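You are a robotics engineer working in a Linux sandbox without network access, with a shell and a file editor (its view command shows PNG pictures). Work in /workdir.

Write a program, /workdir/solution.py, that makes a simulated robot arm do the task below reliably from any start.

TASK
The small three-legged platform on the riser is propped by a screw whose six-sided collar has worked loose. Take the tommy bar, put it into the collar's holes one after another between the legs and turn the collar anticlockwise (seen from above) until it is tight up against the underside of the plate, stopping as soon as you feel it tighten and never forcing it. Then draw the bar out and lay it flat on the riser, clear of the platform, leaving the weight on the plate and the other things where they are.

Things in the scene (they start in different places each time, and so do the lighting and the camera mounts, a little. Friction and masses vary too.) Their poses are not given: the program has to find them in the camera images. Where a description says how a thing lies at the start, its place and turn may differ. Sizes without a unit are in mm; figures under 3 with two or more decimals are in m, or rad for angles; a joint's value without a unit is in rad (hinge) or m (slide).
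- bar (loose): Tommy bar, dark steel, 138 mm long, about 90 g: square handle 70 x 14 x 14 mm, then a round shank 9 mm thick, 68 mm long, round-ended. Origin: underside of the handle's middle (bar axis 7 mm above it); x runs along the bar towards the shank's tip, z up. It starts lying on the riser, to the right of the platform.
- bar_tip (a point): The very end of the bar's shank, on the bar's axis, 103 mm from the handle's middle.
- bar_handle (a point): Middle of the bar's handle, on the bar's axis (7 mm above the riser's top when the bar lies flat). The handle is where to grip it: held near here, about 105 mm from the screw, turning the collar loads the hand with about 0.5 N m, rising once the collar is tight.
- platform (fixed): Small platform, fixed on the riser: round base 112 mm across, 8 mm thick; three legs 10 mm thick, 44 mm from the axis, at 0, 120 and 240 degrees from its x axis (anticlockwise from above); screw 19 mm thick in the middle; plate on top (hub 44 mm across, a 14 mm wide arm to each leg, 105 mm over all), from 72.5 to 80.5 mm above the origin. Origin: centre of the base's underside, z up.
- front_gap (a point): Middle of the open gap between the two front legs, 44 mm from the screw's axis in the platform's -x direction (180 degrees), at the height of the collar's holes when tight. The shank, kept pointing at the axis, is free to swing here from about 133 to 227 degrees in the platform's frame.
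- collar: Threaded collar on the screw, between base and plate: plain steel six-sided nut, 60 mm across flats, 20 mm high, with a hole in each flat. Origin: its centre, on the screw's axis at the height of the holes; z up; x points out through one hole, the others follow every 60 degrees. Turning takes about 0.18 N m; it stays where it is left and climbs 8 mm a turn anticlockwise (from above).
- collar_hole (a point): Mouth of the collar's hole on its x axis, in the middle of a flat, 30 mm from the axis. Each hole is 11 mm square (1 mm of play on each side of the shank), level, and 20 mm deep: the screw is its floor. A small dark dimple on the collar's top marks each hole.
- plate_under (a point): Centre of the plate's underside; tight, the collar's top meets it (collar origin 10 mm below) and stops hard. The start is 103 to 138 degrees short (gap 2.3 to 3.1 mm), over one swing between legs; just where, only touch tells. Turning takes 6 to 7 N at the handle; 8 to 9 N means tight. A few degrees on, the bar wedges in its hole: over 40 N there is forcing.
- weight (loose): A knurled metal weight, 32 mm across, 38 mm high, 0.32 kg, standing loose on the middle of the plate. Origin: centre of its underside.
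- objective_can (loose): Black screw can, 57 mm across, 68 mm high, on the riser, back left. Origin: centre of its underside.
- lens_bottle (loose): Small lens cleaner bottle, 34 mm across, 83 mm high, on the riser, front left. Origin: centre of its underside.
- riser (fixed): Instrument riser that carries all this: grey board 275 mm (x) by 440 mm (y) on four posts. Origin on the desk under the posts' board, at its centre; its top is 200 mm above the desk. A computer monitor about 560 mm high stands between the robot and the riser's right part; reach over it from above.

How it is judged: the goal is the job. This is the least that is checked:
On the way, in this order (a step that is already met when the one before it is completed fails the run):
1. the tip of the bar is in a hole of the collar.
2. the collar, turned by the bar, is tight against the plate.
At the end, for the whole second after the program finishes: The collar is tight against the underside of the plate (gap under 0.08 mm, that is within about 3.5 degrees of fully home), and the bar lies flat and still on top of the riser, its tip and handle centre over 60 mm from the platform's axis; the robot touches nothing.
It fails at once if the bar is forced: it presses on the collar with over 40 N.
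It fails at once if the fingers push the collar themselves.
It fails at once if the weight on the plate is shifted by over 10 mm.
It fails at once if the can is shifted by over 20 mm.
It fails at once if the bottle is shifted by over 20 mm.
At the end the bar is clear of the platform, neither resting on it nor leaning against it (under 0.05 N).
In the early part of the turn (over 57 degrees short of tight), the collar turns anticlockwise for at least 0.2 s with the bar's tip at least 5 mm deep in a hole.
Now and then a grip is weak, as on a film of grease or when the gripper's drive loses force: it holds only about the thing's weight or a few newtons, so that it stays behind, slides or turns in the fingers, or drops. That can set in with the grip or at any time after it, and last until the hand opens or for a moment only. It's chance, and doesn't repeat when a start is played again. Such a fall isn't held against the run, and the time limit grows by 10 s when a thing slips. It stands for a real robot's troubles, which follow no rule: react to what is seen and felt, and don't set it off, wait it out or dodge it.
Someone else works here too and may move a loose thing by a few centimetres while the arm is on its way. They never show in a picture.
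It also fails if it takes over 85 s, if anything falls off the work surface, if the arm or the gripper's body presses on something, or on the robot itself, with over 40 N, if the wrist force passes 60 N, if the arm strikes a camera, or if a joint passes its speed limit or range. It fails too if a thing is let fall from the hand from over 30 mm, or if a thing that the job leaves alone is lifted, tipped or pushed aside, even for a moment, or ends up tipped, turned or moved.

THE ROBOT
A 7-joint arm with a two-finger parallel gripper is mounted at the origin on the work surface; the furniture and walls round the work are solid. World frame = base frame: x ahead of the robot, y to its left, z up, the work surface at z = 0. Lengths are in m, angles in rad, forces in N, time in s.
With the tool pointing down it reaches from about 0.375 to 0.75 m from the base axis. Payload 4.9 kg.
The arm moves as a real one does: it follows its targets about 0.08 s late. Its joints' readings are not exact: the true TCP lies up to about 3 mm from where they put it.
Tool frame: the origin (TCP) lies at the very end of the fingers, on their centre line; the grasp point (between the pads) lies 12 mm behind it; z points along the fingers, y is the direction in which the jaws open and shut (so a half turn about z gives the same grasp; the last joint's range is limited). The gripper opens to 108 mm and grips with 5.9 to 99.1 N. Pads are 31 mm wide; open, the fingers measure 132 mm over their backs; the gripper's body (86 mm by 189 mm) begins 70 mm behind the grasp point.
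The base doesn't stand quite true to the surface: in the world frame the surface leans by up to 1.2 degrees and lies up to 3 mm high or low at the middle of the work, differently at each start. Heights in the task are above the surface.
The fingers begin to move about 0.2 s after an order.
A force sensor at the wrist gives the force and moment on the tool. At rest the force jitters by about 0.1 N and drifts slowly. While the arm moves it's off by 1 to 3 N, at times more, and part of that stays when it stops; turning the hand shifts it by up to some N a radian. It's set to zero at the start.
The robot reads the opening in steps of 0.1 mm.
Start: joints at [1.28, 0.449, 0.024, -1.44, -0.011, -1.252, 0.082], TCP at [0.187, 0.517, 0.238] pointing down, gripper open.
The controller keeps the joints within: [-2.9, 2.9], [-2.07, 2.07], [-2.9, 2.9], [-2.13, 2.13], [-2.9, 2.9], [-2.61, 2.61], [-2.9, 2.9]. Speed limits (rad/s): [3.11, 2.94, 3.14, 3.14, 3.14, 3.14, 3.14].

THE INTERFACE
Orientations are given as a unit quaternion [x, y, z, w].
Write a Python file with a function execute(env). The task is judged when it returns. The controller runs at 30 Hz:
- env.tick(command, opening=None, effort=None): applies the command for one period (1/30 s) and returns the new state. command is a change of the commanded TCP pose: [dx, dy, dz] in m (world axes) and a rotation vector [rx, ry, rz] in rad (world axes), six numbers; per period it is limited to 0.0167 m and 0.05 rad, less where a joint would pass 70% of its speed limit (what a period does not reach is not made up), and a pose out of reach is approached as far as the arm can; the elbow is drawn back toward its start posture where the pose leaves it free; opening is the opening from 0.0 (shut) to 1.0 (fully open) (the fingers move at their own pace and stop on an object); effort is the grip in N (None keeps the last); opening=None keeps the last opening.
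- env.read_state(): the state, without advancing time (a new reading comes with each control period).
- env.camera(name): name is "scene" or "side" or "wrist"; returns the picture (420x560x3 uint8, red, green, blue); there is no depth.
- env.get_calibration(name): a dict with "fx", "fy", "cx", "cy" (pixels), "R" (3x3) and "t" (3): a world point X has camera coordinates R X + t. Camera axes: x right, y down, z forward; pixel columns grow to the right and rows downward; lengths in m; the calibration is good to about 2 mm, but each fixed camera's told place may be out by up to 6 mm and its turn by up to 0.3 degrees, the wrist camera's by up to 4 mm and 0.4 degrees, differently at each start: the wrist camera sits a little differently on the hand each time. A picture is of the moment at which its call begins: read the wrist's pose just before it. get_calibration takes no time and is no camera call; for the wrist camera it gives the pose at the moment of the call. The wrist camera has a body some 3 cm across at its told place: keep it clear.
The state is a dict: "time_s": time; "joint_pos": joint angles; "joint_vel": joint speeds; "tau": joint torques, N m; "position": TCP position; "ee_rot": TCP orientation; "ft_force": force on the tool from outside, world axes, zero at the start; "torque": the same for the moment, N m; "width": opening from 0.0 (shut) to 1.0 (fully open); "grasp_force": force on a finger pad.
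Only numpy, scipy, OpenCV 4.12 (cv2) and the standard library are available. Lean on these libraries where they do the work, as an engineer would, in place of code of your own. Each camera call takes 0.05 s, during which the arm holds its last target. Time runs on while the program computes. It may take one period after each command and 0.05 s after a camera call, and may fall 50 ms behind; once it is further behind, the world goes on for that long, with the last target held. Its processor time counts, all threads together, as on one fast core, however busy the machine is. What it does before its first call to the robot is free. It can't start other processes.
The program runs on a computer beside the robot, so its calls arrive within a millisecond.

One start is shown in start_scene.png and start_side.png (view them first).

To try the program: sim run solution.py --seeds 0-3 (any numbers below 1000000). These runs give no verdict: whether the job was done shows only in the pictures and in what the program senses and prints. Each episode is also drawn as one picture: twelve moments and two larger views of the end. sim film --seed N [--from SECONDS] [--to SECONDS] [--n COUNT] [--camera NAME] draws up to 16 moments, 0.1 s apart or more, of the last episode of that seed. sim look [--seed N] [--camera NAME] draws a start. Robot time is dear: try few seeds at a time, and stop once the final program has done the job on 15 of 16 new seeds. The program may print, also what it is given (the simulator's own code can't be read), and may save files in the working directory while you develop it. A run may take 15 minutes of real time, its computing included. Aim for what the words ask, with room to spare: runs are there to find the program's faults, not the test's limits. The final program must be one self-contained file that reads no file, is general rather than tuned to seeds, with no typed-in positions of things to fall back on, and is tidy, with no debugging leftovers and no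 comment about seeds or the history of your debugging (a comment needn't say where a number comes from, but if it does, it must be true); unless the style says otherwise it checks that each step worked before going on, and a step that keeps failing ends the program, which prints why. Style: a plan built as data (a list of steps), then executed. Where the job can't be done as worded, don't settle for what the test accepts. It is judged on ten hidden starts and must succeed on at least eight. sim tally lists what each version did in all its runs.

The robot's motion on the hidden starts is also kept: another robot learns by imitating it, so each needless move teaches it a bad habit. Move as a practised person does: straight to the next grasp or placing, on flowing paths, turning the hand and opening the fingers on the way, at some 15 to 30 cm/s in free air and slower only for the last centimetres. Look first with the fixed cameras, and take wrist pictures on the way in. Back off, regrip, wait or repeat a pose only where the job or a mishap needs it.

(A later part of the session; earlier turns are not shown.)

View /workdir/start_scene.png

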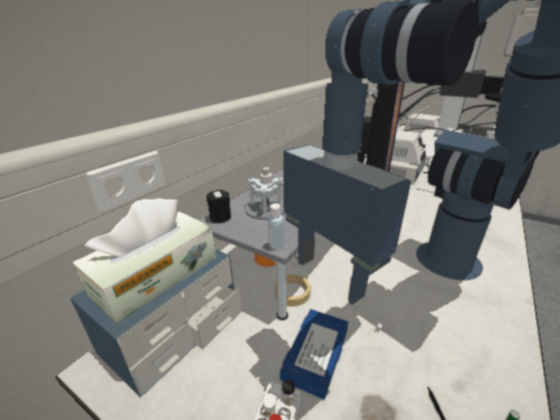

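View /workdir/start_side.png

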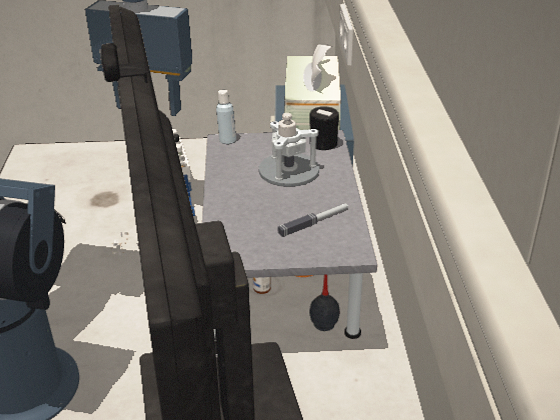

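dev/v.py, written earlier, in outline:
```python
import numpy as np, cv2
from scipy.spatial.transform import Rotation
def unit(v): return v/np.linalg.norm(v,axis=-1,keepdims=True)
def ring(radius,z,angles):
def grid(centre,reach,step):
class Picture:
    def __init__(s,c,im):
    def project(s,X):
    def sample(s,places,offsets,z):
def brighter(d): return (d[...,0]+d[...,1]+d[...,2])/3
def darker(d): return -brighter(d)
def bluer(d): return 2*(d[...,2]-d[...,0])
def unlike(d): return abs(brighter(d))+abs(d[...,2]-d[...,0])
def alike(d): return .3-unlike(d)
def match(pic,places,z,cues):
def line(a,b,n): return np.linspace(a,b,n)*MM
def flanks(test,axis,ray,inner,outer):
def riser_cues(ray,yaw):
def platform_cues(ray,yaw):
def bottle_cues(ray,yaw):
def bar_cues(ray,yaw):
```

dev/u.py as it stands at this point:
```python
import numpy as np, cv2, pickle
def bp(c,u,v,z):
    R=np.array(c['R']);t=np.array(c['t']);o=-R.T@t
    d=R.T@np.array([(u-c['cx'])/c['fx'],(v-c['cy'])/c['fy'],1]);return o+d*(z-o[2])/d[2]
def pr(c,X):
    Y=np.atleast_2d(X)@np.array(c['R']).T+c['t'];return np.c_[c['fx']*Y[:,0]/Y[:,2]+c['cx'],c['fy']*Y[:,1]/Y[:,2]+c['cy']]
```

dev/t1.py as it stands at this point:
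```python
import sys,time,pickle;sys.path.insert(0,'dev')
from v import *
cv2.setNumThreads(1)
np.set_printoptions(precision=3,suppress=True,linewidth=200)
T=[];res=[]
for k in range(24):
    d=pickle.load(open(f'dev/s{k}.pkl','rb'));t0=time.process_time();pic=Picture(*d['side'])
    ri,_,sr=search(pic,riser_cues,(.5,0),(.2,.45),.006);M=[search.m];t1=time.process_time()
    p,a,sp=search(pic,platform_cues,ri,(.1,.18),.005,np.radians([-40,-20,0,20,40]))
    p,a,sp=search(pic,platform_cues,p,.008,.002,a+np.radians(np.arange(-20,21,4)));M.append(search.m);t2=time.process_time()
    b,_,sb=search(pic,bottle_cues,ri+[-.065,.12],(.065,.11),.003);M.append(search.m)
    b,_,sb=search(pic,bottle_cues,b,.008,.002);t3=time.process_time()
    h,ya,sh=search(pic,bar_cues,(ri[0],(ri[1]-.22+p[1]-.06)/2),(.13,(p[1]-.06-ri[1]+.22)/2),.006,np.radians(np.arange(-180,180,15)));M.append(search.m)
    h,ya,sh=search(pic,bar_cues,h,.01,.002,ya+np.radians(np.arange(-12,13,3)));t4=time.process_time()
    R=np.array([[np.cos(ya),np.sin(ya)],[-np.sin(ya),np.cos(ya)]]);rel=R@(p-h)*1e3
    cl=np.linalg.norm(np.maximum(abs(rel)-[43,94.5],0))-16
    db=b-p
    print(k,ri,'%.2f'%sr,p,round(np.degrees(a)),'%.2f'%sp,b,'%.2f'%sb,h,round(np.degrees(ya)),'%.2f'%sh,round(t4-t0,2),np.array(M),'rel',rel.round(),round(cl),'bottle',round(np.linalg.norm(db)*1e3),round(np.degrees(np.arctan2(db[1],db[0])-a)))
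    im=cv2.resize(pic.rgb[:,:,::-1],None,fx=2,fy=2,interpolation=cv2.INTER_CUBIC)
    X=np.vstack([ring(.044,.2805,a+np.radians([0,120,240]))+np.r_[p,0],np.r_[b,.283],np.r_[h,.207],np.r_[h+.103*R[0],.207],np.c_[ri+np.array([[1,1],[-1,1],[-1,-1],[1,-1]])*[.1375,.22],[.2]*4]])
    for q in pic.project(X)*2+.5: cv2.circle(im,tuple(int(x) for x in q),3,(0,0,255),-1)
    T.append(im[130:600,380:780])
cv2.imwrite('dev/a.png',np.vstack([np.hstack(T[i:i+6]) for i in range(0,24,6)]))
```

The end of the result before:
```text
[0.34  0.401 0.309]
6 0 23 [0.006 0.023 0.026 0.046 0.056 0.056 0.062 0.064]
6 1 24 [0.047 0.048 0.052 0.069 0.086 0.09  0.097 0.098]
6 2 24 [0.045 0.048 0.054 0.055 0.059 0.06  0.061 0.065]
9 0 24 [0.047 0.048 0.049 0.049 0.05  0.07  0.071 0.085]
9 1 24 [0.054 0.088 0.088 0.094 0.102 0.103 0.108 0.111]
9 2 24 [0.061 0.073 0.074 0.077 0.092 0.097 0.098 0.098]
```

```bash
cd /workdir; cat > dev/t3.py <<'E'
import sys,time,pickle;sys.path.insert(0,'dev')
from v import *
from u import bp,pr
from scipy.optimize import least_squares
np.set_printoptions(precision=2,suppress=True,linewidth=200)
log,pics=pickle.load(open('dev/e1.pkl','rb'))
w=[p for p in pics if p[0]=='wrist'];sc=[p for p in pics if p[0]=='scene']
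def tri(obs):
    A=np.zeros((3,3));b=np.zeros(3)
    for c,u,v in obs:
        o=-c['R'].T@c['t'];d=unit(bp(c,u,v,0)-o);M=np.eye(3)-np.outer(d,d);A+=M;b+=M@o
    return np.linalg.solve(A,b)*1e3
def blob(im,u,v,r):
    g=im.mean(2);u0,v0=int(round(u)),int(round(v));P=g[v0-r:v0+r+1,u0-r:u0+r+1];Y,X=np.mgrid[-r:r+1,-r:r+1]
    m=X*X+Y*Y<=r*r;hi=np.median(P[m&(X*X+Y*Y>(r-1.5)**2)]);W=np.clip((hi-P)/(hi-np.percentile(P[m],8)),0,1)*m;W[W<.15]=0
    return u0+(W*X).sum()/W.sum(),v0+(W*Y).sum()/W.sum(),np.sqrt(W.sum()/np.pi)
A=[(300+x/4,50+y/4) for x,y in [(672,232),(261,359),(536,635),(456,268),(358,499),(574,420)]]
B=[(170+(x-800)/4,10+y/4) for x,y in [(1316,132),(923,397),(1327,611),(1119,241),(1107,518),(1175,368)]]
X=[]
for i,(a,b) in enumerate(zip(A,B)):
    if i<5: a=blob(w[0][3],a[0]-.5,a[1]-.5,8 if i<3 else 4);b=blob(w[2][3],b[0]-.5,b[1]-.5,8 if i<3 else 4)
    X.append(tri([(w[0][2],*a[:2]),(w[2][2],*b[:2])]));print(X[-1],b[-1]/380*(550-X[-1][2]))
X=np.array(X);c=X[:3].mean(0);print(c,np.linalg.norm(X[:,:2]-c[:2],axis=1),X[:,2]-c[2]+80.5)
# bar, rectified at two heights
out=[]
for i in (3,4,5):
  for z in (.214,.207):
    xs=np.arange(-45,112,.125)*1e-3;ys=np.arange(-14,14,.125)*1e-3;XX,YY=np.meshgrid(xs,ys);a=np.radians(17)
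    P=np.c_[.425+XX.ravel()*np.cos(a)-YY.ravel()*np.sin(a),.086+XX.ravel()*np.sin(a)+YY.ravel()*np.cos(a),XX.ravel()*0+z]
    im=cv2.remap(w[i][3],pr(w[i][2],P).astype('f4').reshape(*XX.shape,2),None,cv2.INTER_CUBIC)
    if z==.214:
        g=im[90:140].mean((0,2));from scipy.signal import find_peaks
        print(i,xs[find_peaks(g,prominence=12)[0]]*1e3)
    g=np.gradient(im[100:125].mean((0,2)));print('  edges',z,xs[find_peaks(abs(g),height=1.2,distance=8)[0]]*1e3)
    out.append(im[:,:,::-1])
cv2.imwrite('dev/a.png',(255*(np.vstack(out)/255.)**.7).astype('u1'))
# fingers in the plane x=15.5
out=[]
for p in (('',*[pickle.load(open('dev/s0.pkl','rb'))[k] for k in ('s',)],*pickle.load(open('dev/s0.pkl','rb'))['wrist']),w[3],w[9]):
    R=Rotation.from_quat(p[1]['ee_rot']).as_matrix()
    ys=np.arange(-85,85,.125)*1e-3;zs=np.arange(10,-80,-.25)*1e-3;YY,ZZ=np.meshgrid(ys,zs)
    P=np.c_[YY.ravel()*0+.0155,YY.ravel(),ZZ.ravel()]@R.T+p[1]['position']
    im=cv2.remap(p[3],pr(p[2],P).astype('f4').reshape(*YY.shape,2),None,cv2.INTER_CUBIC)
    im=(255*(im[:,:,::-1]/255.)**.5).astype('u1');im[::40,::8]=(0,0,255);im[::8,40::80]=(0,0,255);out.append(im)
cv2.imwrite('dev/b.png',np.vstack(out))
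E
python3 dev/t3.py
```

View /workdir/dev/a.png

View /workdir/dev/b.png

```text
[517.15 249.97 288.58] 3.7445823544399275
[457.15 296.26 289.66] 3.5567826917642553
[447.03 221.26 288.65] 3.302982095612898
[491.97 275.01 278.76] 1.5931635202009442
[448.23 262.33 279.02] 1.5321609272079049
[475.19 257.12 325.86] 60.1651241744894
[473.78 255.83 288.97] [43.77 43.71 43.71 26.44 26.36  1.91] [ 80.12  81.2   80.18  70.29  70.56 117.39]
3 [-34.   -30.    22.75  26.75  92.12]
  edges 0.214 [-38.38 -35.   -33.12 -30.75 -29.25  13.    21.12  22.12  23.5   26.12  27.38  30.88  32.38  33.5   96.88  99.12 100.88]
  edges 0.207 [-41.12 -37.75 -35.75 -33.38 -31.88 -30.88  11.62  19.75  20.75  22.12  24.75  26.12  29.75  31.38  32.5   56.62  57.62  97.38  99.62 101.5 ]
4 [-34.88 -30.88  22.25  26.25  92.88]
  edges 0.214 [-39.5  -36.62 -35.63 -34.25 -31.62 -30.    16.    21.63  22.88  25.38  27.12  30.38  32.    91.    96.5   98.12  99.25 100.38]
  edges 0.207 [-43.   -39.38 -37.62 -34.88 -33.62  14.    19.88  21.5   23.88  25.5   28.88  30.5   91.38  97.12  98.75  99.88 100.88]
5 [-34.5  -31.12  22.12  26.25  89.62]
  edges 0.214 [-34.12 -31.75 -30.25  16.62  18.25  21.38  22.88  25.5   27.    30.62  32.12  97.    99.5  100.62]
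  edges 0.207 [-38.38 -36.   -34.62  14.62  15.88  19.38  20.75  23.62  25.    29.38  30.38 100.38 101.38]
```

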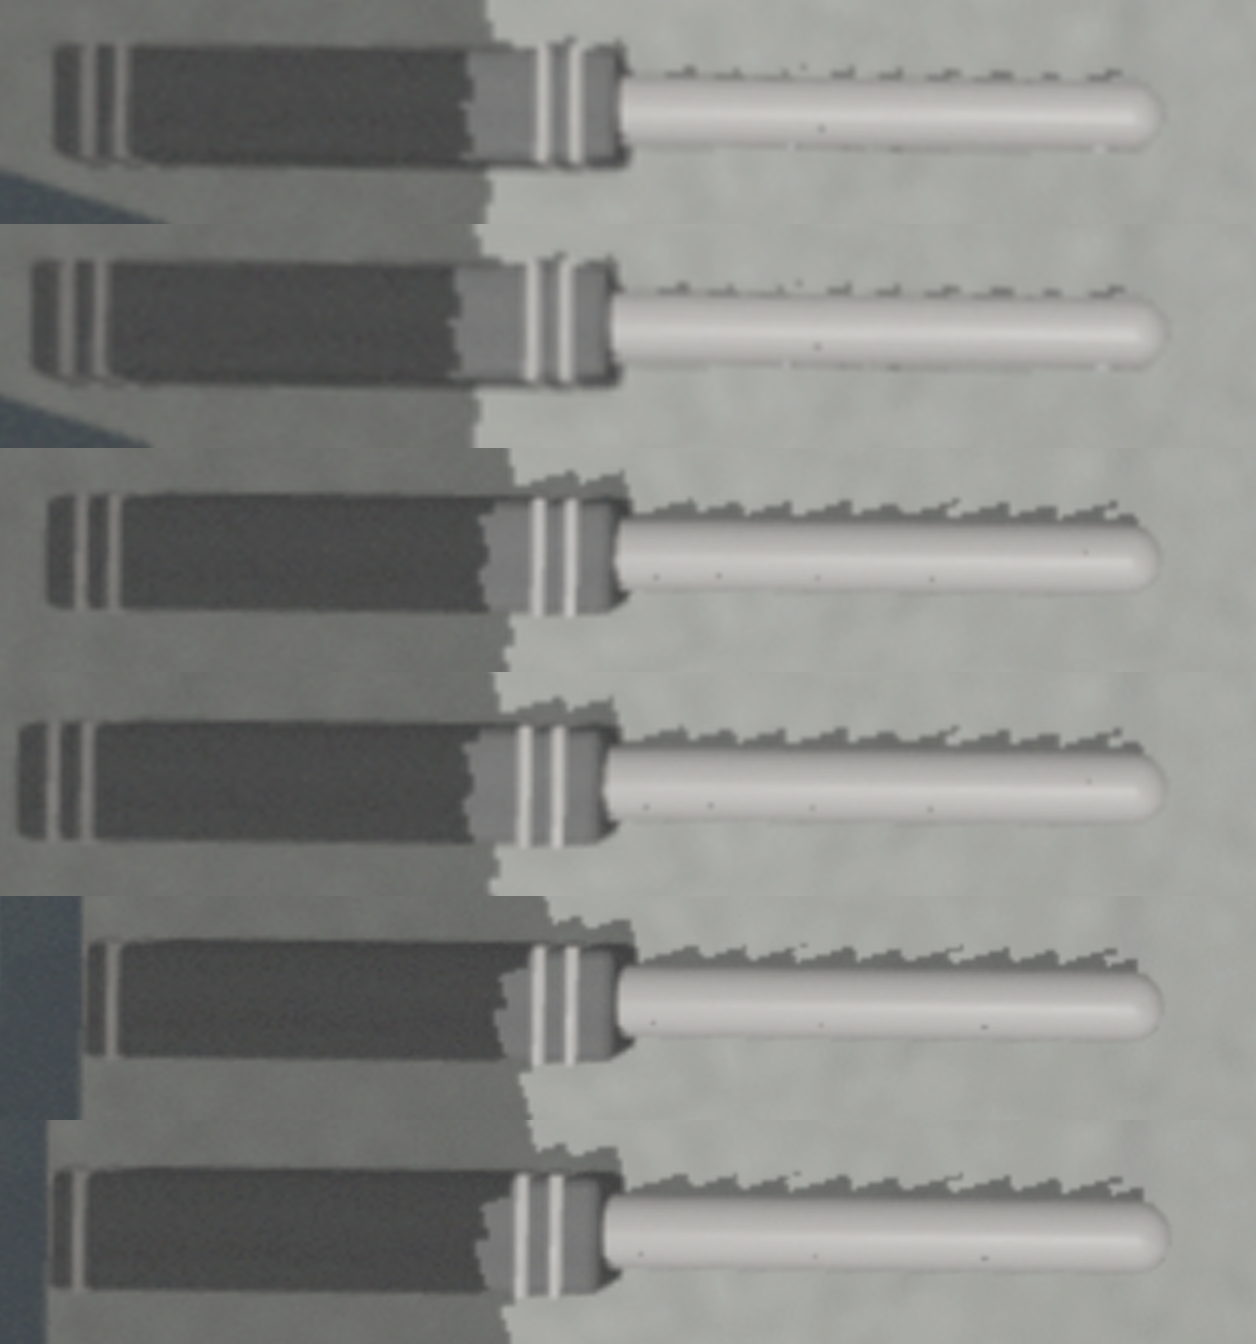

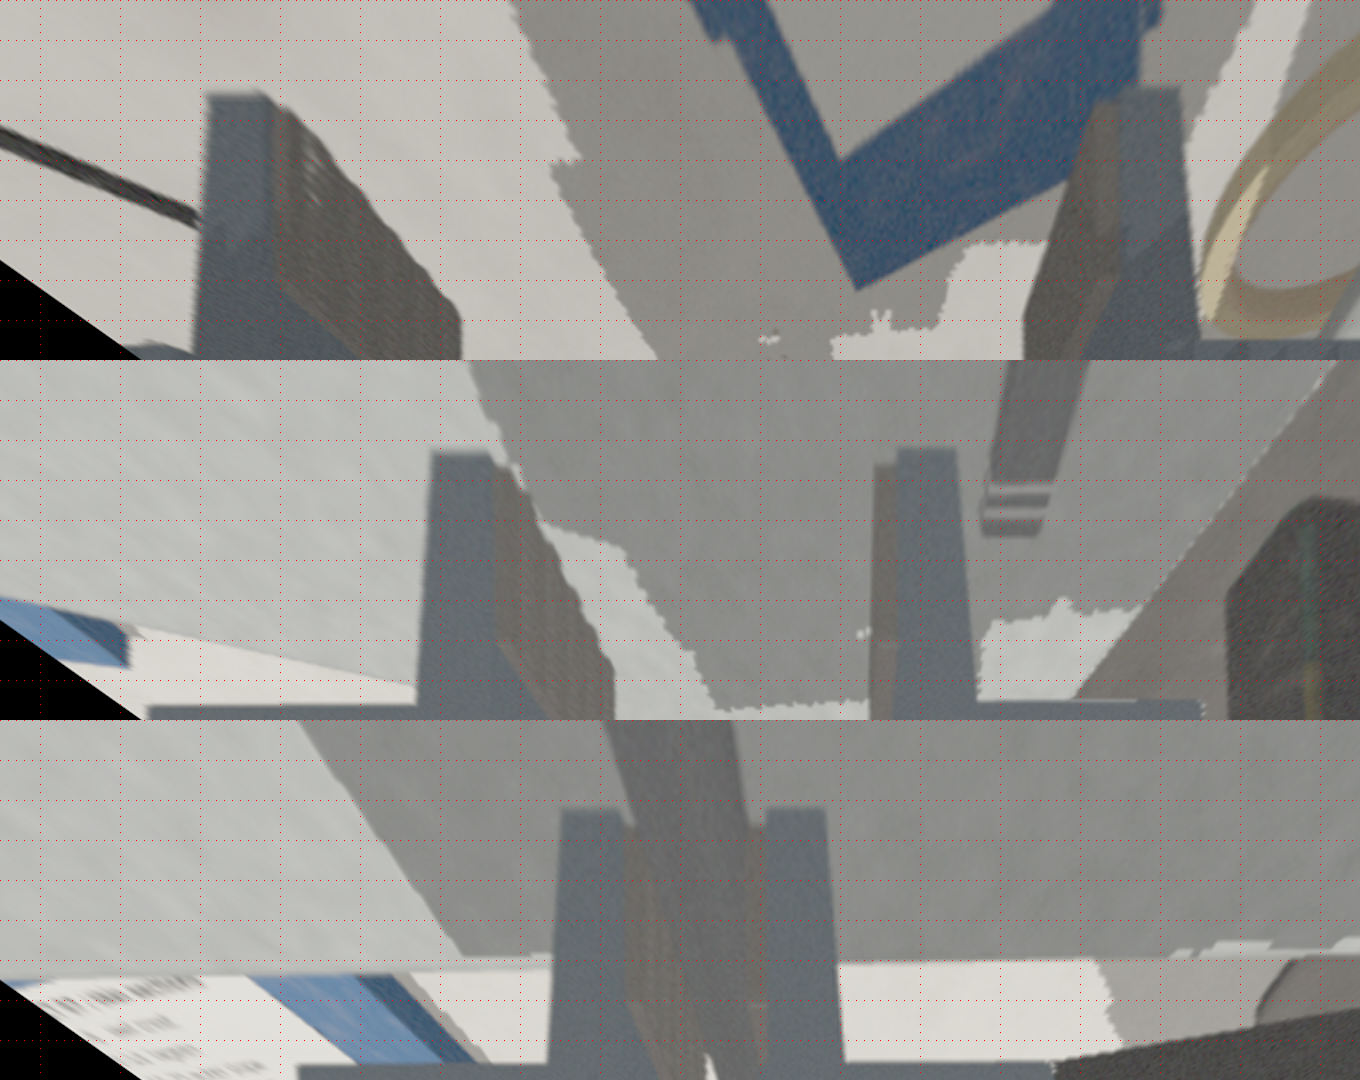

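```bash
cd /workdir; cat > dev/part1.py <<'E'
"""Tighten the platform's collar with the tommy bar, then lay the bar back on the riser.

The side camera gives a rough layout. Wrist pictures taken on the way refine it in a Kalman
filter, which also calibrates the wrist camera against the fingers. Entering a hole and
feeling the collar tighten go by the wrist force sensor. PLAN, at the end, lists the steps.

Poses are 4x4 matrices. The hand frame is the tool frame turned half round its x axis, so that
z points up; the bar frame lies on the bar's axis at the middle of the handle, x to the tip.
"""
from collections import Counter, namedtuple

import cv2
import numpy as np
from scipy.spatial.transform import Rotation

MM = 1e-3
DEG = np.pi / 180
PERIOD = 1 / 30
CAMERA_TIME = 0.05
UP = np.array([0.0, 0.0, 1.0])

# Shapes of things.
RISER_TOP = 200 * MM
RISER_HALF = np.array([137.5, 220.0]) * MM
BAR_TIP = 103 * MM
HANDLE_END = 35 * MM
HANDLE_HALF = 7 * MM
SHANK_RADIUS = 4.5 * MM
BANDS = np.array([-30, -26, 26, 30]) * MM  # bright rings round the handle
BASE_RADIUS = 56 * MM
LEGS = np.array([0, 120, 240]) * DEG
LEG_CIRCLE = 44 * MM
PLATE_UNDER, PLATE_TOP = 72.5 * MM, 80.5 * MM
WEIGHT_RADIUS, WEIGHT_TOP = 16 * MM, 118.5 * MM
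COLLAR_FLAT = 30 * MM
COLLAR_HALF_HEIGHT = 10 * MM
COLLAR_START_HEIGHT = 59.8 * MM
THREAD_LEAD = 8 * MM / (2 * np.pi)  # per radian
HOLE_STEP = 60 * DEG
HOLE_PLAY = 1 * MM
DIMPLE_CIRCLE = 26.5 * MM
BOTTLE_RADIUS, BOTTLE_TOP = 17 * MM, 104 * MM  # with its cap

# Shape of the hand.
FULL_OPENING = 108 * MM
FINGER_FACE = 12 * MM  # x of the fingers' face towards the wrist camera
FINGER_THICKNESS = 12 * MM
PAD_HALF = 15.5 * MM
BODY_HALF = np.array([43.0, 94.5]) * MM
FLIP = np.diag([1.0, -1.0, -1.0])


class Fault(Exception):
    """A step did not work."""


class Slip(Fault):
    """The bar has moved in the fingers, or left them."""


# ---------------------------------------------------------------- geometry

def unit(v):
    return v / np.linalg.norm(v, axis=-1, keepdims=True)


def wrap(angle, period=2 * np.pi):
    return (angle + period / 2) % period - period / 2


def ring(radius, z, angles):
    """Points round the z axis."""
    return np.stack(np.broadcast_arrays(radius * np.cos(angles), radius * np.sin(angles), z), -1)


def line_mm(a, b, count):
    return np.linspace(a, b, count) * MM


def rigid(position, rotvec=(0, 0, 0)):
    pose = np.eye(4)
    pose[:3, :3] = cv2.Rodrigues(np.array(rotvec, float))[0]
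    pose[:3, 3] = position
    return pose


def placed(x, y, z, yaw=0.0, pitch=0.0):
    """A pose from a place and the heading and rise of its x axis."""
    cy, sy, cp, sp = np.cos(yaw), np.sin(yaw), np.cos(pitch), np.sin(pitch)
    return np.array([[cy * cp, -sy, -cy * sp, x],
                     [sy * cp, cy, -sy * sp, y],
                     [sp, 0, cp, z],
                     [0, 0, 0, 1]])


def placement(pose):
    """The inverse of placed(), ignoring roll."""
    return np.r_[pose[:3, 3], np.arctan2(pose[1, 0], pose[0, 0]), np.arcsin(pose[2, 0])]


def apply(pose, points):
    return np.asarray(points) @ pose[:3, :3].T + pose[:3, 3]


def raised(pose, height):
    return rigid(UP * height) @ pose


inv = np.linalg.inv


def box_distance(point, half):
    """Distance from a point to a rectangle centred on the origin."""
    return np.linalg.norm(np.maximum(np.abs(point[..., :2]) - half, 0), axis=-1)


# ---------------------------------------------------------------- pictures

EDGE, DARK_EDGE, BRIGHT_LINE = range(3)  # any step; dark on the inside; a thin bright line


class Picture:
    """A camera picture and the pose it was taken from."""

    def __init__(self, env, name):
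        told = env.get_calibration(name)
        image = env.camera(name)
        self.K = np.array([[told["fx"], 0, told["cx"]], [0, told["fy"], told["cy"]], [0, 0, 1]])
        self.pose = camera_pose(told)
        smooth = cv2.GaussianBlur(image.astype(np.float32), (0, 0), 0.7)
        self.grey = cv2.cvtColor(smooth, cv2.COLOR_RGB2GRAY)
        self.tone = np.log(smooth + 8)

    def project(self, points, camera_from_frame):
        seen = apply(camera_from_frame, points) @ self.K.T
        return seen[:, :2] / seen[:, 2:]

    def tones(self, frame, places, offsets):
        """Log colour at each of the places plus each of the offsets, both given in frame."""
        view = inv(self.pose) @ frame
        a = (apply(view, places) @ self.K.T).astype(np.float32)
        b = (offsets @ view[:3, :3].T @ self.K.T).astype(np.float32)
        depth = a[:, 2:] + b[:, 2]
        return cv2.remap(self.tone, (a[:, :1] + b[:, 0]) / depth, (a[:, 1:2] + b[:, 1]) / depth,
                         cv2.INTER_NEAREST, borderMode=cv2.BORDER_REPLICATE)

    def edges(self, pixels, normals, kinds, reach):
        """Offsets along the normals to the best edge within reach, and which were found."""
        step = 0.5
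        count = int(reach.max() / step) + 5
        along = np.arange(-count, count + 1) * step
        where = pixels[:, None] + along[:, None] * normals[:, None]
        profile = cv2.remap(self.grey, where.astype(np.float32), None, cv2.INTER_LINEAR,
                            borderMode=cv2.BORDER_REPLICATE)
        slope = profile[:, 4:-2] - profile[:, 2:-4]
        ridge = profile[:, 3:-3] - (profile[:, 6:] + profile[:, :-6]) / 2
        kinds, along = kinds[:, None], along[3:-3]
        response = np.where(kinds == BRIGHT_LINE, ridge, np.where(kinds == EDGE, abs(slope), slope))
        left, mid, right = response[:, :-2], response[:, 1:-1], response[:, 2:]
        nearness = along[1:-1] / reach[:, None]
        peak = (mid >= left) & (mid > right) & (abs(nearness) <= 1)
        score = np.where(peak, mid * (1 - 0.5 * nearness ** 2), 0)
        best = np.arange(len(pixels)), score.argmax(1)
        bend = np.minimum(left[best] - 2 * mid[best] + right[best], -1e-6)
        found = score[best] > 1.0 + 0.025 * profile.mean(1)
        offsets = along[1:-1][best[1]] + step * (left[best] - right[best]) / (2 * bend)
        return np.where(found, offsets, 0), found


def camera_pose(calibration):
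    view = np.eye(4)
    view[:3, :3], view[:3, 3] = calibration["R"], calibration["t"]
    return inv(view)


# ---------------------------------------------------------------- coarse search
# A thing is described by cues: (test, inner points, outer points), in the thing's frame and for
# a line of sight. The test rates the difference in log colour between each pair of points.

def brighter(d):
    return (d[..., 0] + d[..., 1] + d[..., 2]) / 3


def darker(d):
    return -brighter(d)


def bluer(d):
    return 2 * (d[..., 2] - d[..., 0])


def unlike(d):
    return abs(brighter(d)) + abs(d[..., 2] - d[..., 0])


def alike(d):
    return 0.3 - unlike(d)


def flanks(test, axis, ray, inner_mm, outer_mm):
    """A cue on both sides of something long."""
    side = unit(np.cross(axis[-1] - axis[0], ray)) * MM
    return (test, np.vstack([axis + inner_mm * side, axis - inner_mm * side]),
            np.vstack([axis + outer_mm * side, axis - outer_mm * side]))


def spots(test, centres, inner_mm, outer_mm, count=6):
    """A cue all round some level discs."""
    around = ring(MM, 0, np.arange(count) * 2 * np.pi / count)
    return (test, *((centres[:, None] + r * around).reshape(-1, 3) for r in (inner_mm, outer_mm)))


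def riser_cues(ray):
    corners = np.array([[1, 1, 0], [-1, 1, 0], [-1, -1, 0], [1, -1, 0]]) * np.r_[RISER_HALF, 0]
    cues = []
    for a, b in zip(corners, np.roll(corners, -1, 0)):
        edge, out = np.linspace(a, b, 14)[1:-1], unit(a + b) * 9 * MM
        shows_its_side = unit(out) @ ray < -0.5
        cues.append((brighter if shows_its_side else unlike, edge - out, edge + out))
    return cues


def platform_cues(ray):
    near = np.arctan2(-ray[1], -ray[0])
    legs = LEGS[np.cos(LEGS - near) > -0.6]
    rim = near + np.linspace(-100, 100, 9) * DEG
    arms = np.vstack([ring(r * MM, PLATE_TOP, legs) for r in (26, 34)])
    posts = [flanks(unlike, ring(LEG_CIRCLE, line_mm(20, 60, 3), a), ray, 0, 9) for a in legs]
    return [flanks(darker, line_mm([0, 0, 20], [0, 0, 38], 4), ray, 4, 15),  # screw
            flanks(unlike, line_mm([0, 0, 88], [0, 0, 100], 2), ray, 12, 21),  # weight
            (unlike, ring(BASE_RADIUS, 4 * MM, rim), ring(66 * MM, 0, rim)),
            (alike, ring(85 * MM, 0, rim[1:]), ring(85 * MM, 0, rim[:-1])),
            (brighter, arms, arms * [1, 1, 0.5]),
            (brighter, arms, np.tile(UP * 28 * MM, (len(arms), 1))),
            (unlike, np.vstack([p[1] for p in posts]), np.vstack([p[2] for p in posts]))]


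def plate_cues(ray):
    """The dark screw heads over the legs, seen from above."""
    return [spots(darker, ring(LEG_CIRCLE, PLATE_TOP, LEGS[[i]]), 1, 6) for i in range(3)]


def bottle_cues(ray):
    top = UP * BOTTLE_TOP
    body, cap = line_mm([0, 0, 60], [0, 0, 72], 3), top - line_mm([0, 0, 13], [0, 0, 3], 3)
    cues = [flanks(unlike, line_mm([0, 0, 8], [0, 0, 72], 5), ray, 14, 20)]
    if ray[2] < -0.7:
        return cues + [spots(unlike, top[None], 8.5, 12.5, 10), spots(alike, top[None], 0, 8, 10),
                       spots(brighter, top[None], 7, 14, 10)]
    side = unit(np.cross(UP, ray))
    arc = ring(MM, 0, np.linspace(0, np.pi, 5)) @ [side, 0.75 * np.cross(ray, side), UP]
    return cues + [(bluer, body, cap), flanks(unlike, cap, ray, 6, 15),
                   flanks(alike, cap, ray, 15, 26), (brighter, top + 4 * arc, top + 16 * arc)]


def on_bar(start, end, count, y=0, z=0):
    return line_mm([start, y, z], [end, y, z], count)


def bar_cues(ray):
    across = unit(np.cross([1, 0, 0], ray))
    half = HANDLE_HALF / MM * (abs(across[1]) + abs(across[2]))
    return [flanks(darker, on_bar(-22, 20, 6), ray, 2, half + 4),
            flanks(unlike, on_bar(48, 96, 4), ray, 0, 7),
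            (brighter, on_bar(45, 95, 4), on_bar(-18, 18, 4)),
            (darker, on_bar(-20, -18, 2), on_bar(-46, -50, 2)),
            (alike, on_bar(-20, 100, 6, y=30), on_bar(-20, 100, 6, y=-30))]


def band_cues(ray):
    """The front of the handle from close by, which fixes the bar lengthwise."""
    bands = np.array([[x, y * MM, HANDLE_HALF] for x in BANDS[2:] for y in (-4, 0, 4)])
    gap = [2 * MM, 0, 0]
    return [(brighter, bands, bands + gap), (brighter, bands, bands - gap),
            (brighter, on_bar(38, 42, 2, z=4), on_bar(32.5, 28, 2, z=7)),
            flanks(unlike, on_bar(42, 96, 6), ray, 1, 6.5)]


def close_bar_cues(ray):
    return band_cues(ray) + bar_cues(ray)[:1]


Match = namedtuple("Match", "place yaw score")


def search(picture, frame, cues, centre, reach, step, yaws=(0.0,), pitch=0.0):
    """The best match of the cues on a level grid of places in frame, at each of the yaws."""
    xs, ys = (c + np.arange(-r, r + step / 2, step)
              for c, r in zip(centre, np.broadcast_to(reach, 2)))
    places = np.stack(np.meshgrid(xs, ys, centre[2]), -1).reshape(-1, 3)
    ray = unit(centre - (inv(frame) @ picture.pose)[:3, 3])
    best = None
    for yaw in yaws:
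        turn = placed(0, 0, 0, yaw, pitch)[:3, :3]
        scores = []
        for test, inner, outer in cues(ray @ turn):
            tones = picture.tones(frame, places, np.vstack([inner, outer]) @ turn.T)
            rating = test(tones[:, :len(inner)] - tones[:, len(inner):])
            scores.append((rating / (abs(rating) + 0.2)).mean(1))
        total = 0.75 * np.mean(scores, 0) + 0.25 * np.min(scores, 0)
        if best is None or total.max() > best.score:
            best = Match(places[total.argmax()], yaw, total.max())
    return best


def fan(middle, reach_deg, step_deg):
    return middle + np.arange(-reach_deg, reach_deg + step_deg / 2, step_deg) * DEG


# ---------------------------------------------------------------- outlines for fine tracking
# An outline is a list of marks in a thing's frame. Tangents run anticlockwise as the camera sees
# them, so the thing's inside is on their left. sigma is in pixels.

Marks = namedtuple("Marks", "points tangents kind sigma")


def straight(a, b, count, kind, sigma):
    points = np.linspace(a, b, count)
    return Marks(points, np.tile(unit(points[-1] - points[0]), (count, 1)), kind, sigma)


def dark_dot(centre, radius, count):
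    angles = np.arange(count) * 2 * np.pi / count
    return Marks(centre + ring(radius, 0, angles), ring(1, 0, angles + np.pi / 2), DARK_EDGE, 0.6)


def finger_outline(opening):
    def at(side, y_mm, z_mm):
        return [FINGER_FACE, side * (opening / 2 + y_mm * MM), z_mm * MM]
    return [straight(at(-1, 12.7, 56), at(-1, 10.95, 4), 8, DARK_EDGE, 0.8),
            straight(at(-1, 9.5, 0), at(-1, 4.5, 0), 3, DARK_EDGE, 0.8),
            straight(at(1, 4.5, 0), at(1, 9.5, 0), 3, DARK_EDGE, 0.8),
            straight(at(1, 10.95, 4), at(1, 12.7, 56), 8, DARK_EDGE, 0.8)]


def plate_outline():
    return [dark_dot(centre, 3.5 * MM, 12) for centre in ring(LEG_CIRCLE, PLATE_TOP, LEGS)]


def collar_outline():
    top, half_side = COLLAR_HALF_HEIGHT, 13 * MM
    outline = []
    for angle in np.arange(6) * HOLE_STEP:
        middle, along = ring(COLLAR_FLAT, top, angle), ring(half_side, 0, angle + np.pi / 2)
        outline += [dark_dot(ring(DIMPLE_CIRCLE, top, angle), 1.5 * MM, 6),
                    straight(middle - along, middle + along, 6, EDGE, 1.0)]
    return outline


def bar_outline(eye):
    across = unit(np.cross(eye, [1, 0, 0]))
    outline = [straight([x, -4.5 * MM, HANDLE_HALF], [x, 4.5 * MM, HANDLE_HALF], 4, BRIGHT_LINE, 0.4)
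               for x in BANDS]
    for side, order in ((-1, 1), (1, -1)):
        shank = on_bar(42, 96, 8) + side * SHANK_RADIUS * across
        outline.append(straight(*shank[[0, -1]][::order], 8, EDGE, 1.2))
        corner = side * np.sign(across) * [0, HANDLE_HALF, HANDLE_HALF - 0.5 * MM]
        handle = on_bar(-20, 20, 6) + corner
        outline.append(straight(*handle[[0, -1]][::order], 6, DARK_EDGE, 1.2))
    return outline


def hidden_by_platform(points, eye):
    """Which points under the plate the plate or the weight hides; all in the platform's frame."""
    hidden = np.zeros(len(points), bool)
    for height, radius, arms in ((PLATE_UNDER, 23, True), (PLATE_TOP, 23, True),
                                 (104 * MM, 17, False), (WEIGHT_TOP, 11, False)):
        share = (height - points[:, 2:]) / (eye[2] - points[:, 2:])
        crossing = points + share * (eye - points)
        hidden |= np.hypot(crossing[:, 0], crossing[:, 1]) < radius * MM
        if arms:
            along, across = (crossing @ ring(1, 0, LEGS + a).T for a in (0, np.pi / 2))
            hidden |= ((along > 0) & (along < 54 * MM) & (abs(across) < 8.5 * MM)).any(1)
    return hidden


def hidden_by_hand(points, eye, opening):
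    """Which points the fingers or the gripper's body hide; all in the hand's frame."""
    def crossing(x):
        return points + (x - points[:, :1]) / (eye[0] - points[:, :1]) * (eye - points)
    hidden = points[:, 0] < eye[0] - 0.59 * (eye[2] - points[:, 2])
    for x in np.linspace(-FINGER_FACE, FINGER_FACE + MM, 4):
        at = crossing(x)
        aside = abs(at[:, 1]) - opening / 2
        hidden |= ((points[:, 0] < x) & (at[:, 2] > -3 * MM) & (aside > -1.5 * MM)
                   & ((aside < 15 * MM) | (at[:, 2] > 62 * MM)))
    return hidden


# ---------------------------------------------------------------- tracking

class Tracker:
    """Extended Kalman filter over the wrist camera's mount and the poses of the things.

    The riser frame has its origin under the screw, leans with the surface and is not turned.
    The bar is placed in the riser frame while it lies, and in the hand frame while it is held.
    """

    MOUNT, ORIGIN, LEAN, YAW, COLLAR, BAR = (slice(0, 6), slice(6, 9), slice(9, 11), 11, 12,
                                             slice(13, 18))

    def __init__(self, told_mount, origin):
        self.told_mount = told_mount
        self.x = np.zeros(18)
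        self.P = np.eye(18)
        self.held = False
        self.turned = 0.0  # of the collar since the start, which sets its height
        self.last_hand = None
        self.reset(self.MOUNT, 0, [2.2 * MM] * 3 + [0.25 * DEG] * 3)
        self.reset(self.ORIGIN, origin, [8 * MM, 8 * MM, 4 * MM])
        self.reset(self.LEAN, 0, 0.7 * DEG)

    def reset(self, part, value, sigma):
        index = np.atleast_1d(np.arange(len(self.x))[part])
        self.x[index] = value
        self.P[index] = self.P[:, index] = 0
        self.P[index, index] = np.square(sigma)

    def loosen(self, part, sigma):
        index = np.atleast_1d(np.arange(len(self.x))[part])
        self.P[index, index] += np.square(sigma)

    def riser(self, x=None):
        x = self.x if x is None else x
        return rigid(x[self.ORIGIN], np.r_[x[self.LEAN], 0])

    def hole_height(self):
        return COLLAR_START_HEIGHT + THREAD_LEAD * self.turned

    def frames(self, hand, x=None):
        """World poses of the camera and of everything that is tracked."""
        x = self.x if x is None else x
        riser, mount = self.riser(x), x[self.MOUNT]
        return {"camera": hand @ self.told_mount @ rigid(mount[:3], mount[3:]),
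                "fingers": hand,
                "plate": riser @ placed(0, 0, 0, x[self.YAW]),
                "collar": riser @ placed(0, 0, self.hole_height(), x[self.COLLAR]),
                "bar": (hand if self.held else riser) @ placed(*x[self.BAR])}

    def jacobian(self, function):
        value, eps = function(self.x), 1e-6
        return np.stack([(function(self.x + eps * e) - value) / eps for e in np.eye(len(self.x))], -1)

    def hand_over(self, hand, held):
        """Move the bar's pose between the riser's frame and the hand's."""
        def moved(x):
            new = x.copy()
            new[self.BAR] = placement(inv(hand if held else self.riser(x)) @ self.frames(hand, x)["bar"])
            return new
        J = self.jacobian(moved)
        self.x, self.P, self.held = moved(self.x), J @ self.P @ J.T, held
        self.loosen(self.BAR, [0.7 * MM, 0.7 * MM, 0.1 * MM, 0.5 * DEG, 0.1 * DEG])

    def begin(self, picture):
        """Give a new wrist picture its hand pose and its best camera pose."""
        picture.hand = picture.pose @ inv(self.told_mount)
        if self.last_hand is not None:
            # The arm's kinematic error changes as it moves: the world seems to drift.
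            way = np.linalg.norm((picture.hand - self.last_hand)[:3, 3]) + 5 * MM
            self.loosen(self.ORIGIN, 1.2 * MM * np.sqrt(way))
            self.loosen(self.LEAN, 0.1 * DEG * np.sqrt(way))
        self.last_hand = picture.hand
        picture.pose = self.frames(picture.hand)["camera"]

    def visible_marks(self, picture, name, opening):
        """Points, tangents, kinds and sigmas of the marks on a thing that the picture shows."""
        frames = self.frames(picture.hand)

        def eye(other):
            return (inv(frames[other]) @ frames["camera"])[:3, 3]

        def seen_from(other):
            return apply(inv(frames[other]) @ frames[name], points)

        outline = {"fingers": lambda: finger_outline(opening), "plate": plate_outline,
                   "collar": collar_outline, "bar": lambda: bar_outline(eye("bar"))}[name]()
        points = np.vstack([m.points for m in outline])
        columns = (points, np.vstack([m.tangents for m in outline]),
                   np.concatenate([[m.kind] * len(m.points) for m in outline]),
                   np.concatenate([[m.sigma] * len(m.points) for m in outline]))
        pixels = picture.project(points, inv(frames["camera"]) @ frames[name])
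        show = ((pixels > 4) & (pixels < np.array(picture.grey.shape[::-1]) - 5)).all(1)
        if name != "fingers":
            show &= ~hidden_by_hand(seen_from("fingers"), eye("fingers"), opening)
        if name in ("collar", "bar"):
            show &= ~hidden_by_platform(seen_from("plate"), eye("plate"))
        if name == "bar":
            show &= np.linalg.norm(seen_from("plate")[:, :2], axis=1) > 37 * MM
        if name == "plate":
            show &= self.past_weight(points, eye("plate"))
        return [column[show] for column in columns]

    @staticmethod
    def past_weight(points, eye):
        share = (WEIGHT_TOP - points[:, 2:]) / (eye[2] - points[:, 2:])
        return np.linalg.norm((points + share * (eye - points))[:, :2], axis=1) > 22 * MM

    def update(self, picture, name, opening):
        """Fit a thing's outline to a picture. True if it fits, False if not, None if out of view."""
        points, tangents, kinds, sigma = self.visible_marks(picture, name, opening)
        if len(points) < 10:
            return None

        def pixels(x, shift=0):
            frames = self.frames(picture.hand, x)
            return picture.project(points + shift, inv(frames["camera"]) @ frames[name])

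        normals = unit(pixels(self.x, tangents * 1e-4) - pixels(self.x))[:, ::-1] * [-1, 1]
        H = np.einsum("ni,nij->nj", normals, self.jacobian(pixels))
        spread = 2.5 * np.sqrt(np.einsum("ni,ij,nj->n", H, self.P, H))
        widest = np.where(kinds == BRIGHT_LINE, 2.5, 14)
        prior, x = inv(self.P), self.x.copy()
        for narrowing in (1, 0.4, 0.15):
            reach = np.clip(spread * narrowing, 2, widest)
            offsets, found = picture.edges(pixels(x), normals, kinds, reach)
            step = np.zeros_like(x)
            for scale in (reach / 2, reach / 4, 0.5):
                weights = found / sigma ** 2 / (1 + ((offsets - H @ step) / scale) ** 2)
                information = prior + (H.T * weights) @ H
                step = np.linalg.solve(information, H.T @ (weights * offsets) + prior @ (self.x - x))
            x += step
        agree = found & (abs(offsets - H @ step) < 0.8)
        sure = (kinds == BRIGHT_LINE) if name == "bar" else (kinds == DARK_EDGE)
        self.debug = (pixels(x), normals, offsets - H @ step, found, kinds)
        if sure.sum() < 4:
            return None
        if agree[sure].mean() < 0.55 or agree.mean() < 0.4:
            return False
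        self.x, self.P = x, inv(information)
        picture.pose = self.frames(picture.hand)["camera"]
        return True
E
cat > dev/t4.py <<'E'
import sys,time,pickle;sys.path.insert(0,'dev')
from part1 import *
cv2.setNumThreads(1)
np.set_printoptions(precision=2,suppress=True,linewidth=200)
class E:
    def __init__(s,c,im): s.c,s.im=c,im
    def get_calibration(s,n): return s.c
    def camera(s,n): return s.im
def hand(s):
    T=np.eye(4);T[:3,:3]=Rotation.from_quat(s['ee_rot']).as_matrix()@FLIP;T[:3,3]=s['position'];return T
I=np.eye(4);M=[]
for k in range(24):
    d=pickle.load(open(f'dev/s{k}.pkl','rb'));t0=time.process_time();pic=Picture(E(*d['side']),'')
    ri=search(pic,I,riser_cues,np.array([.5,0,.2]),(.2,.45),.006)
    p=search(pic,I,platform_cues,ri.place,RISER_HALF-.045,.005,fan(0,40,20))
    b=search(pic,I,bottle_cues,ri.place+np.r_[RISER_HALF*[-.5,.5],0],RISER_HALF/2+.01,.003)
    lo,hi=ri.place[1]-.22,p.place[1]-.06
    h=search(pic,I,bar_cues,np.array([ri.place[0],(lo+hi)/2,.207]),(.13,(hi-lo)/2),.006,fan(0,90,15))
    t1=time.process_time()
    w=Picture(E(*d['wrist']),'');T=Tracker(inv(hand(d['s']))@w.pose,p.place);T.begin(w);ok=T.update(w,'fingers',.108)
    m=T.x[:6]*np.r_[[1e3]*3,[57.3]*3];M.append(m)
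    print(k,*[(r.place[:2]*1e3).round() for r in (ri,p,b,h)],round(h.yaw/DEG),np.array([r.score for r in (ri,p,b,h)]),'%.2f %.3f'%(t1-t0,time.process_time()-t1),ok,m,'%.2f'%np.median(abs(T.debug[2])),(abs(T.debug[2])<.8).sum())
print(np.mean(M,0),np.std(M,0))
E
OMP_NUM_THREADS=1 python3 dev/t4.py
```

```text
0 [438. 252.] [471. 257.] [345. 413.] [422.  80.] 15 [0.61 0.6  0.53 0.7 ] 0.05 0.006 True [-0.38 -0.47  0.62  0.05  0.02  0.15] 0.09 21
1 [450. 246.] [503. 241.] [339. 410.] [476.  50.] 30 [0.56 0.5  0.51 0.62] 0.04 0.004 True [ 3.    0.26 -0.2   0.05  0.13  0.06] 0.09 20
2 [444. 252.] [442. 227.] [360. 422.] [452.  92.] 30 [0.6  0.58 0.51 0.69] 0.04 0.004 True [ 0.26 -0.79 -1.23  0.03 -0.05 -0.11] 0.11 21
3 [444. 234.] [502. 304.] [348. 395.] [434.  98.] 30 [0.61 0.6  0.58 0.7 ] 0.04 0.004 True [0.59 1.64 1.54 0.03 0.06 0.07] 0.13 22
4 [438. 252.] [491. 247.] [342. 452.] [482.  74.] 45 [0.63 0.56 0.54 0.69] 0.04 0.004 True [ 0.64  2.85 -2.41 -0.11  0.02  0.16] 0.14 22
5 [432. 252.] [505. 267.] [372. 395.] [440.  92.] 45 [0.6  0.59 0.52 0.71] 0.04 0.004 True [-0.1   4.55 -0.7  -0.15  0.   -0.05] 0.11 22
6 [450. 258.] [498. 318.] [396. 428.] [410. 104.] 30 [0.63 0.64 0.56 0.67] 0.04 0.006 True [-0.59  1.12  2.32  0.08  0.04  0.06] 0.14 22
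7 [438. 252.] [496. 302.] [324. 440.] [434. 116.] 30 [0.63 0.57 0.55 0.69] 0.04 0.004 True [1.64 1.46 0.21 0.04 0.06 0.15] 0.19 21
8 [444. 246.] [487. 311.] [336. 422.] [428.  50.] 15 [0.53 0.59 0.54 0.68] 0.04 0.004 True [ 1.94  0.75  0.09  0.02  0.03 -0.14] 0.09 21
9 [438. 246.] [451. 316.] [354. 428.] [434.  80.] 45 [0.6  0.62 0.49 0.67] 0.04 0.004 True [-0.85  1.58  0.6  -0.07 -0.03 -0.  ] 0.06 21
10 [438. 264.] [471. 219.] [366. 449.] [446.  98.] 30 [0.48 0.48 0.46 0.63] 0.04 0.005 True [ 3.04  0.06 -2.41 -0.01  0.13  0.14] 0.08 22
11 [444. 252.] [437. 277.] [342. 434.] [410. 110.] 30 [0.51 0.48 0.47 0.65] 0.04 0.004 True [-0.25 -0.8  -2.02  0.01 -0.08 -0.02] 0.11 21
12 [432. 252.] [460. 257.] [348. 401.] [452. 140.] 30 [0.62 0.65 0.6  0.71] 0.04 0.006 True [ 0.92  2.44  2.46  0.02  0.09 -0.04] 0.17 22
13 [438. 252.] [451. 327.] [360. 449.] [452.  92.] 30 [0.57 0.64 0.53 0.7 ] 0.05 0.004 True [-1.1   1.44  1.01 -0.03 -0.08 -0.02] 0.09 22
14 [432. 240.] [445. 310.] [354. 428.] [422. 104.] 30 [0.52 0.61 0.56 0.71] 0.04 0.004 True [-0.25  0.    0.13 -0.01  0.03  0.02] 0.04 22
15 [432. 240.] [450. 260.] [360. 431.] [440.  86.] 30 [0.61 0.6  0.56 0.69] 0.04 0.004 True [3.85 1.74 2.56 0.08 0.19 0.01] 0.18 22
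16 [432. 246.] [510. 221.] [339. 425.] [470.  80.] 30 [0.63 0.57 0.52 0.7 ] 0.04 0.004 True [ 1.18 -0.54  1.17  0.08  0.04 -0.07] 0.08 22
17 [438. 240.] [441. 220.] [348. 413.] [434.  68.] 30 [0.6  0.59 0.53 0.68] 0.04 0.004 True [ 1.08  3.41  2.53 -0.03  0.06 -0.19] 0.11 21
18 [426. 264.] [489. 289.] [348. 443.] [422. 104.] 45 [0.63 0.59 0.54 0.7 ] 0.04 0.004 True [ 0.11 -0.76  1.71  0.11  0.02 -0.14] 0.06 22
19 [444. 246.] [452. 336.] [342. 443.] [458. 116.] 30 [0.58 0.6  0.53 0.68] 0.05 0.004 True [ 2.52  0.93 -0.62 -0.05  0.08 -0.2 ] 0.10 22
20 [432. 240.] [445. 340.] [342. 392.] [428.  74.] 30 [0.55 0.52 0.49 0.65] 0.04 0.004 True [0.53 1.6  1.47 0.05 0.06 0.1 ] 0.17 22
21 [438. 246.] [466. 236.] [342. 380.] [440.  80.] 15 [0.62 0.56 0.5  0.67] 0.04 0.004 True [ 0.51  2.62  0.96 -0.06 -0.01 -0.03] 0.06 22
22 [438. 252.] [446. 287.] [336. 452.] [452.  74.] 15 [0.57 0.61 0.55 0.66] 0.04 0.004 True [ 0.19  0.61 -1.92 -0.08 -0.01  0.08] 0.05 21
23 [438. 258.] [461. 243.] [333. 437.] [482. 116.] 45 [0.61 0.53 0.51 0.51] 0.04 0.004 True [ 0.26  0.39  2.52  0.12 -0.   -0.12] 0.13 22
[ 0.78  1.09  0.43  0.01  0.03 -0.01] [1.27 1.38 1.58 0.07 0.06 0.11]
```

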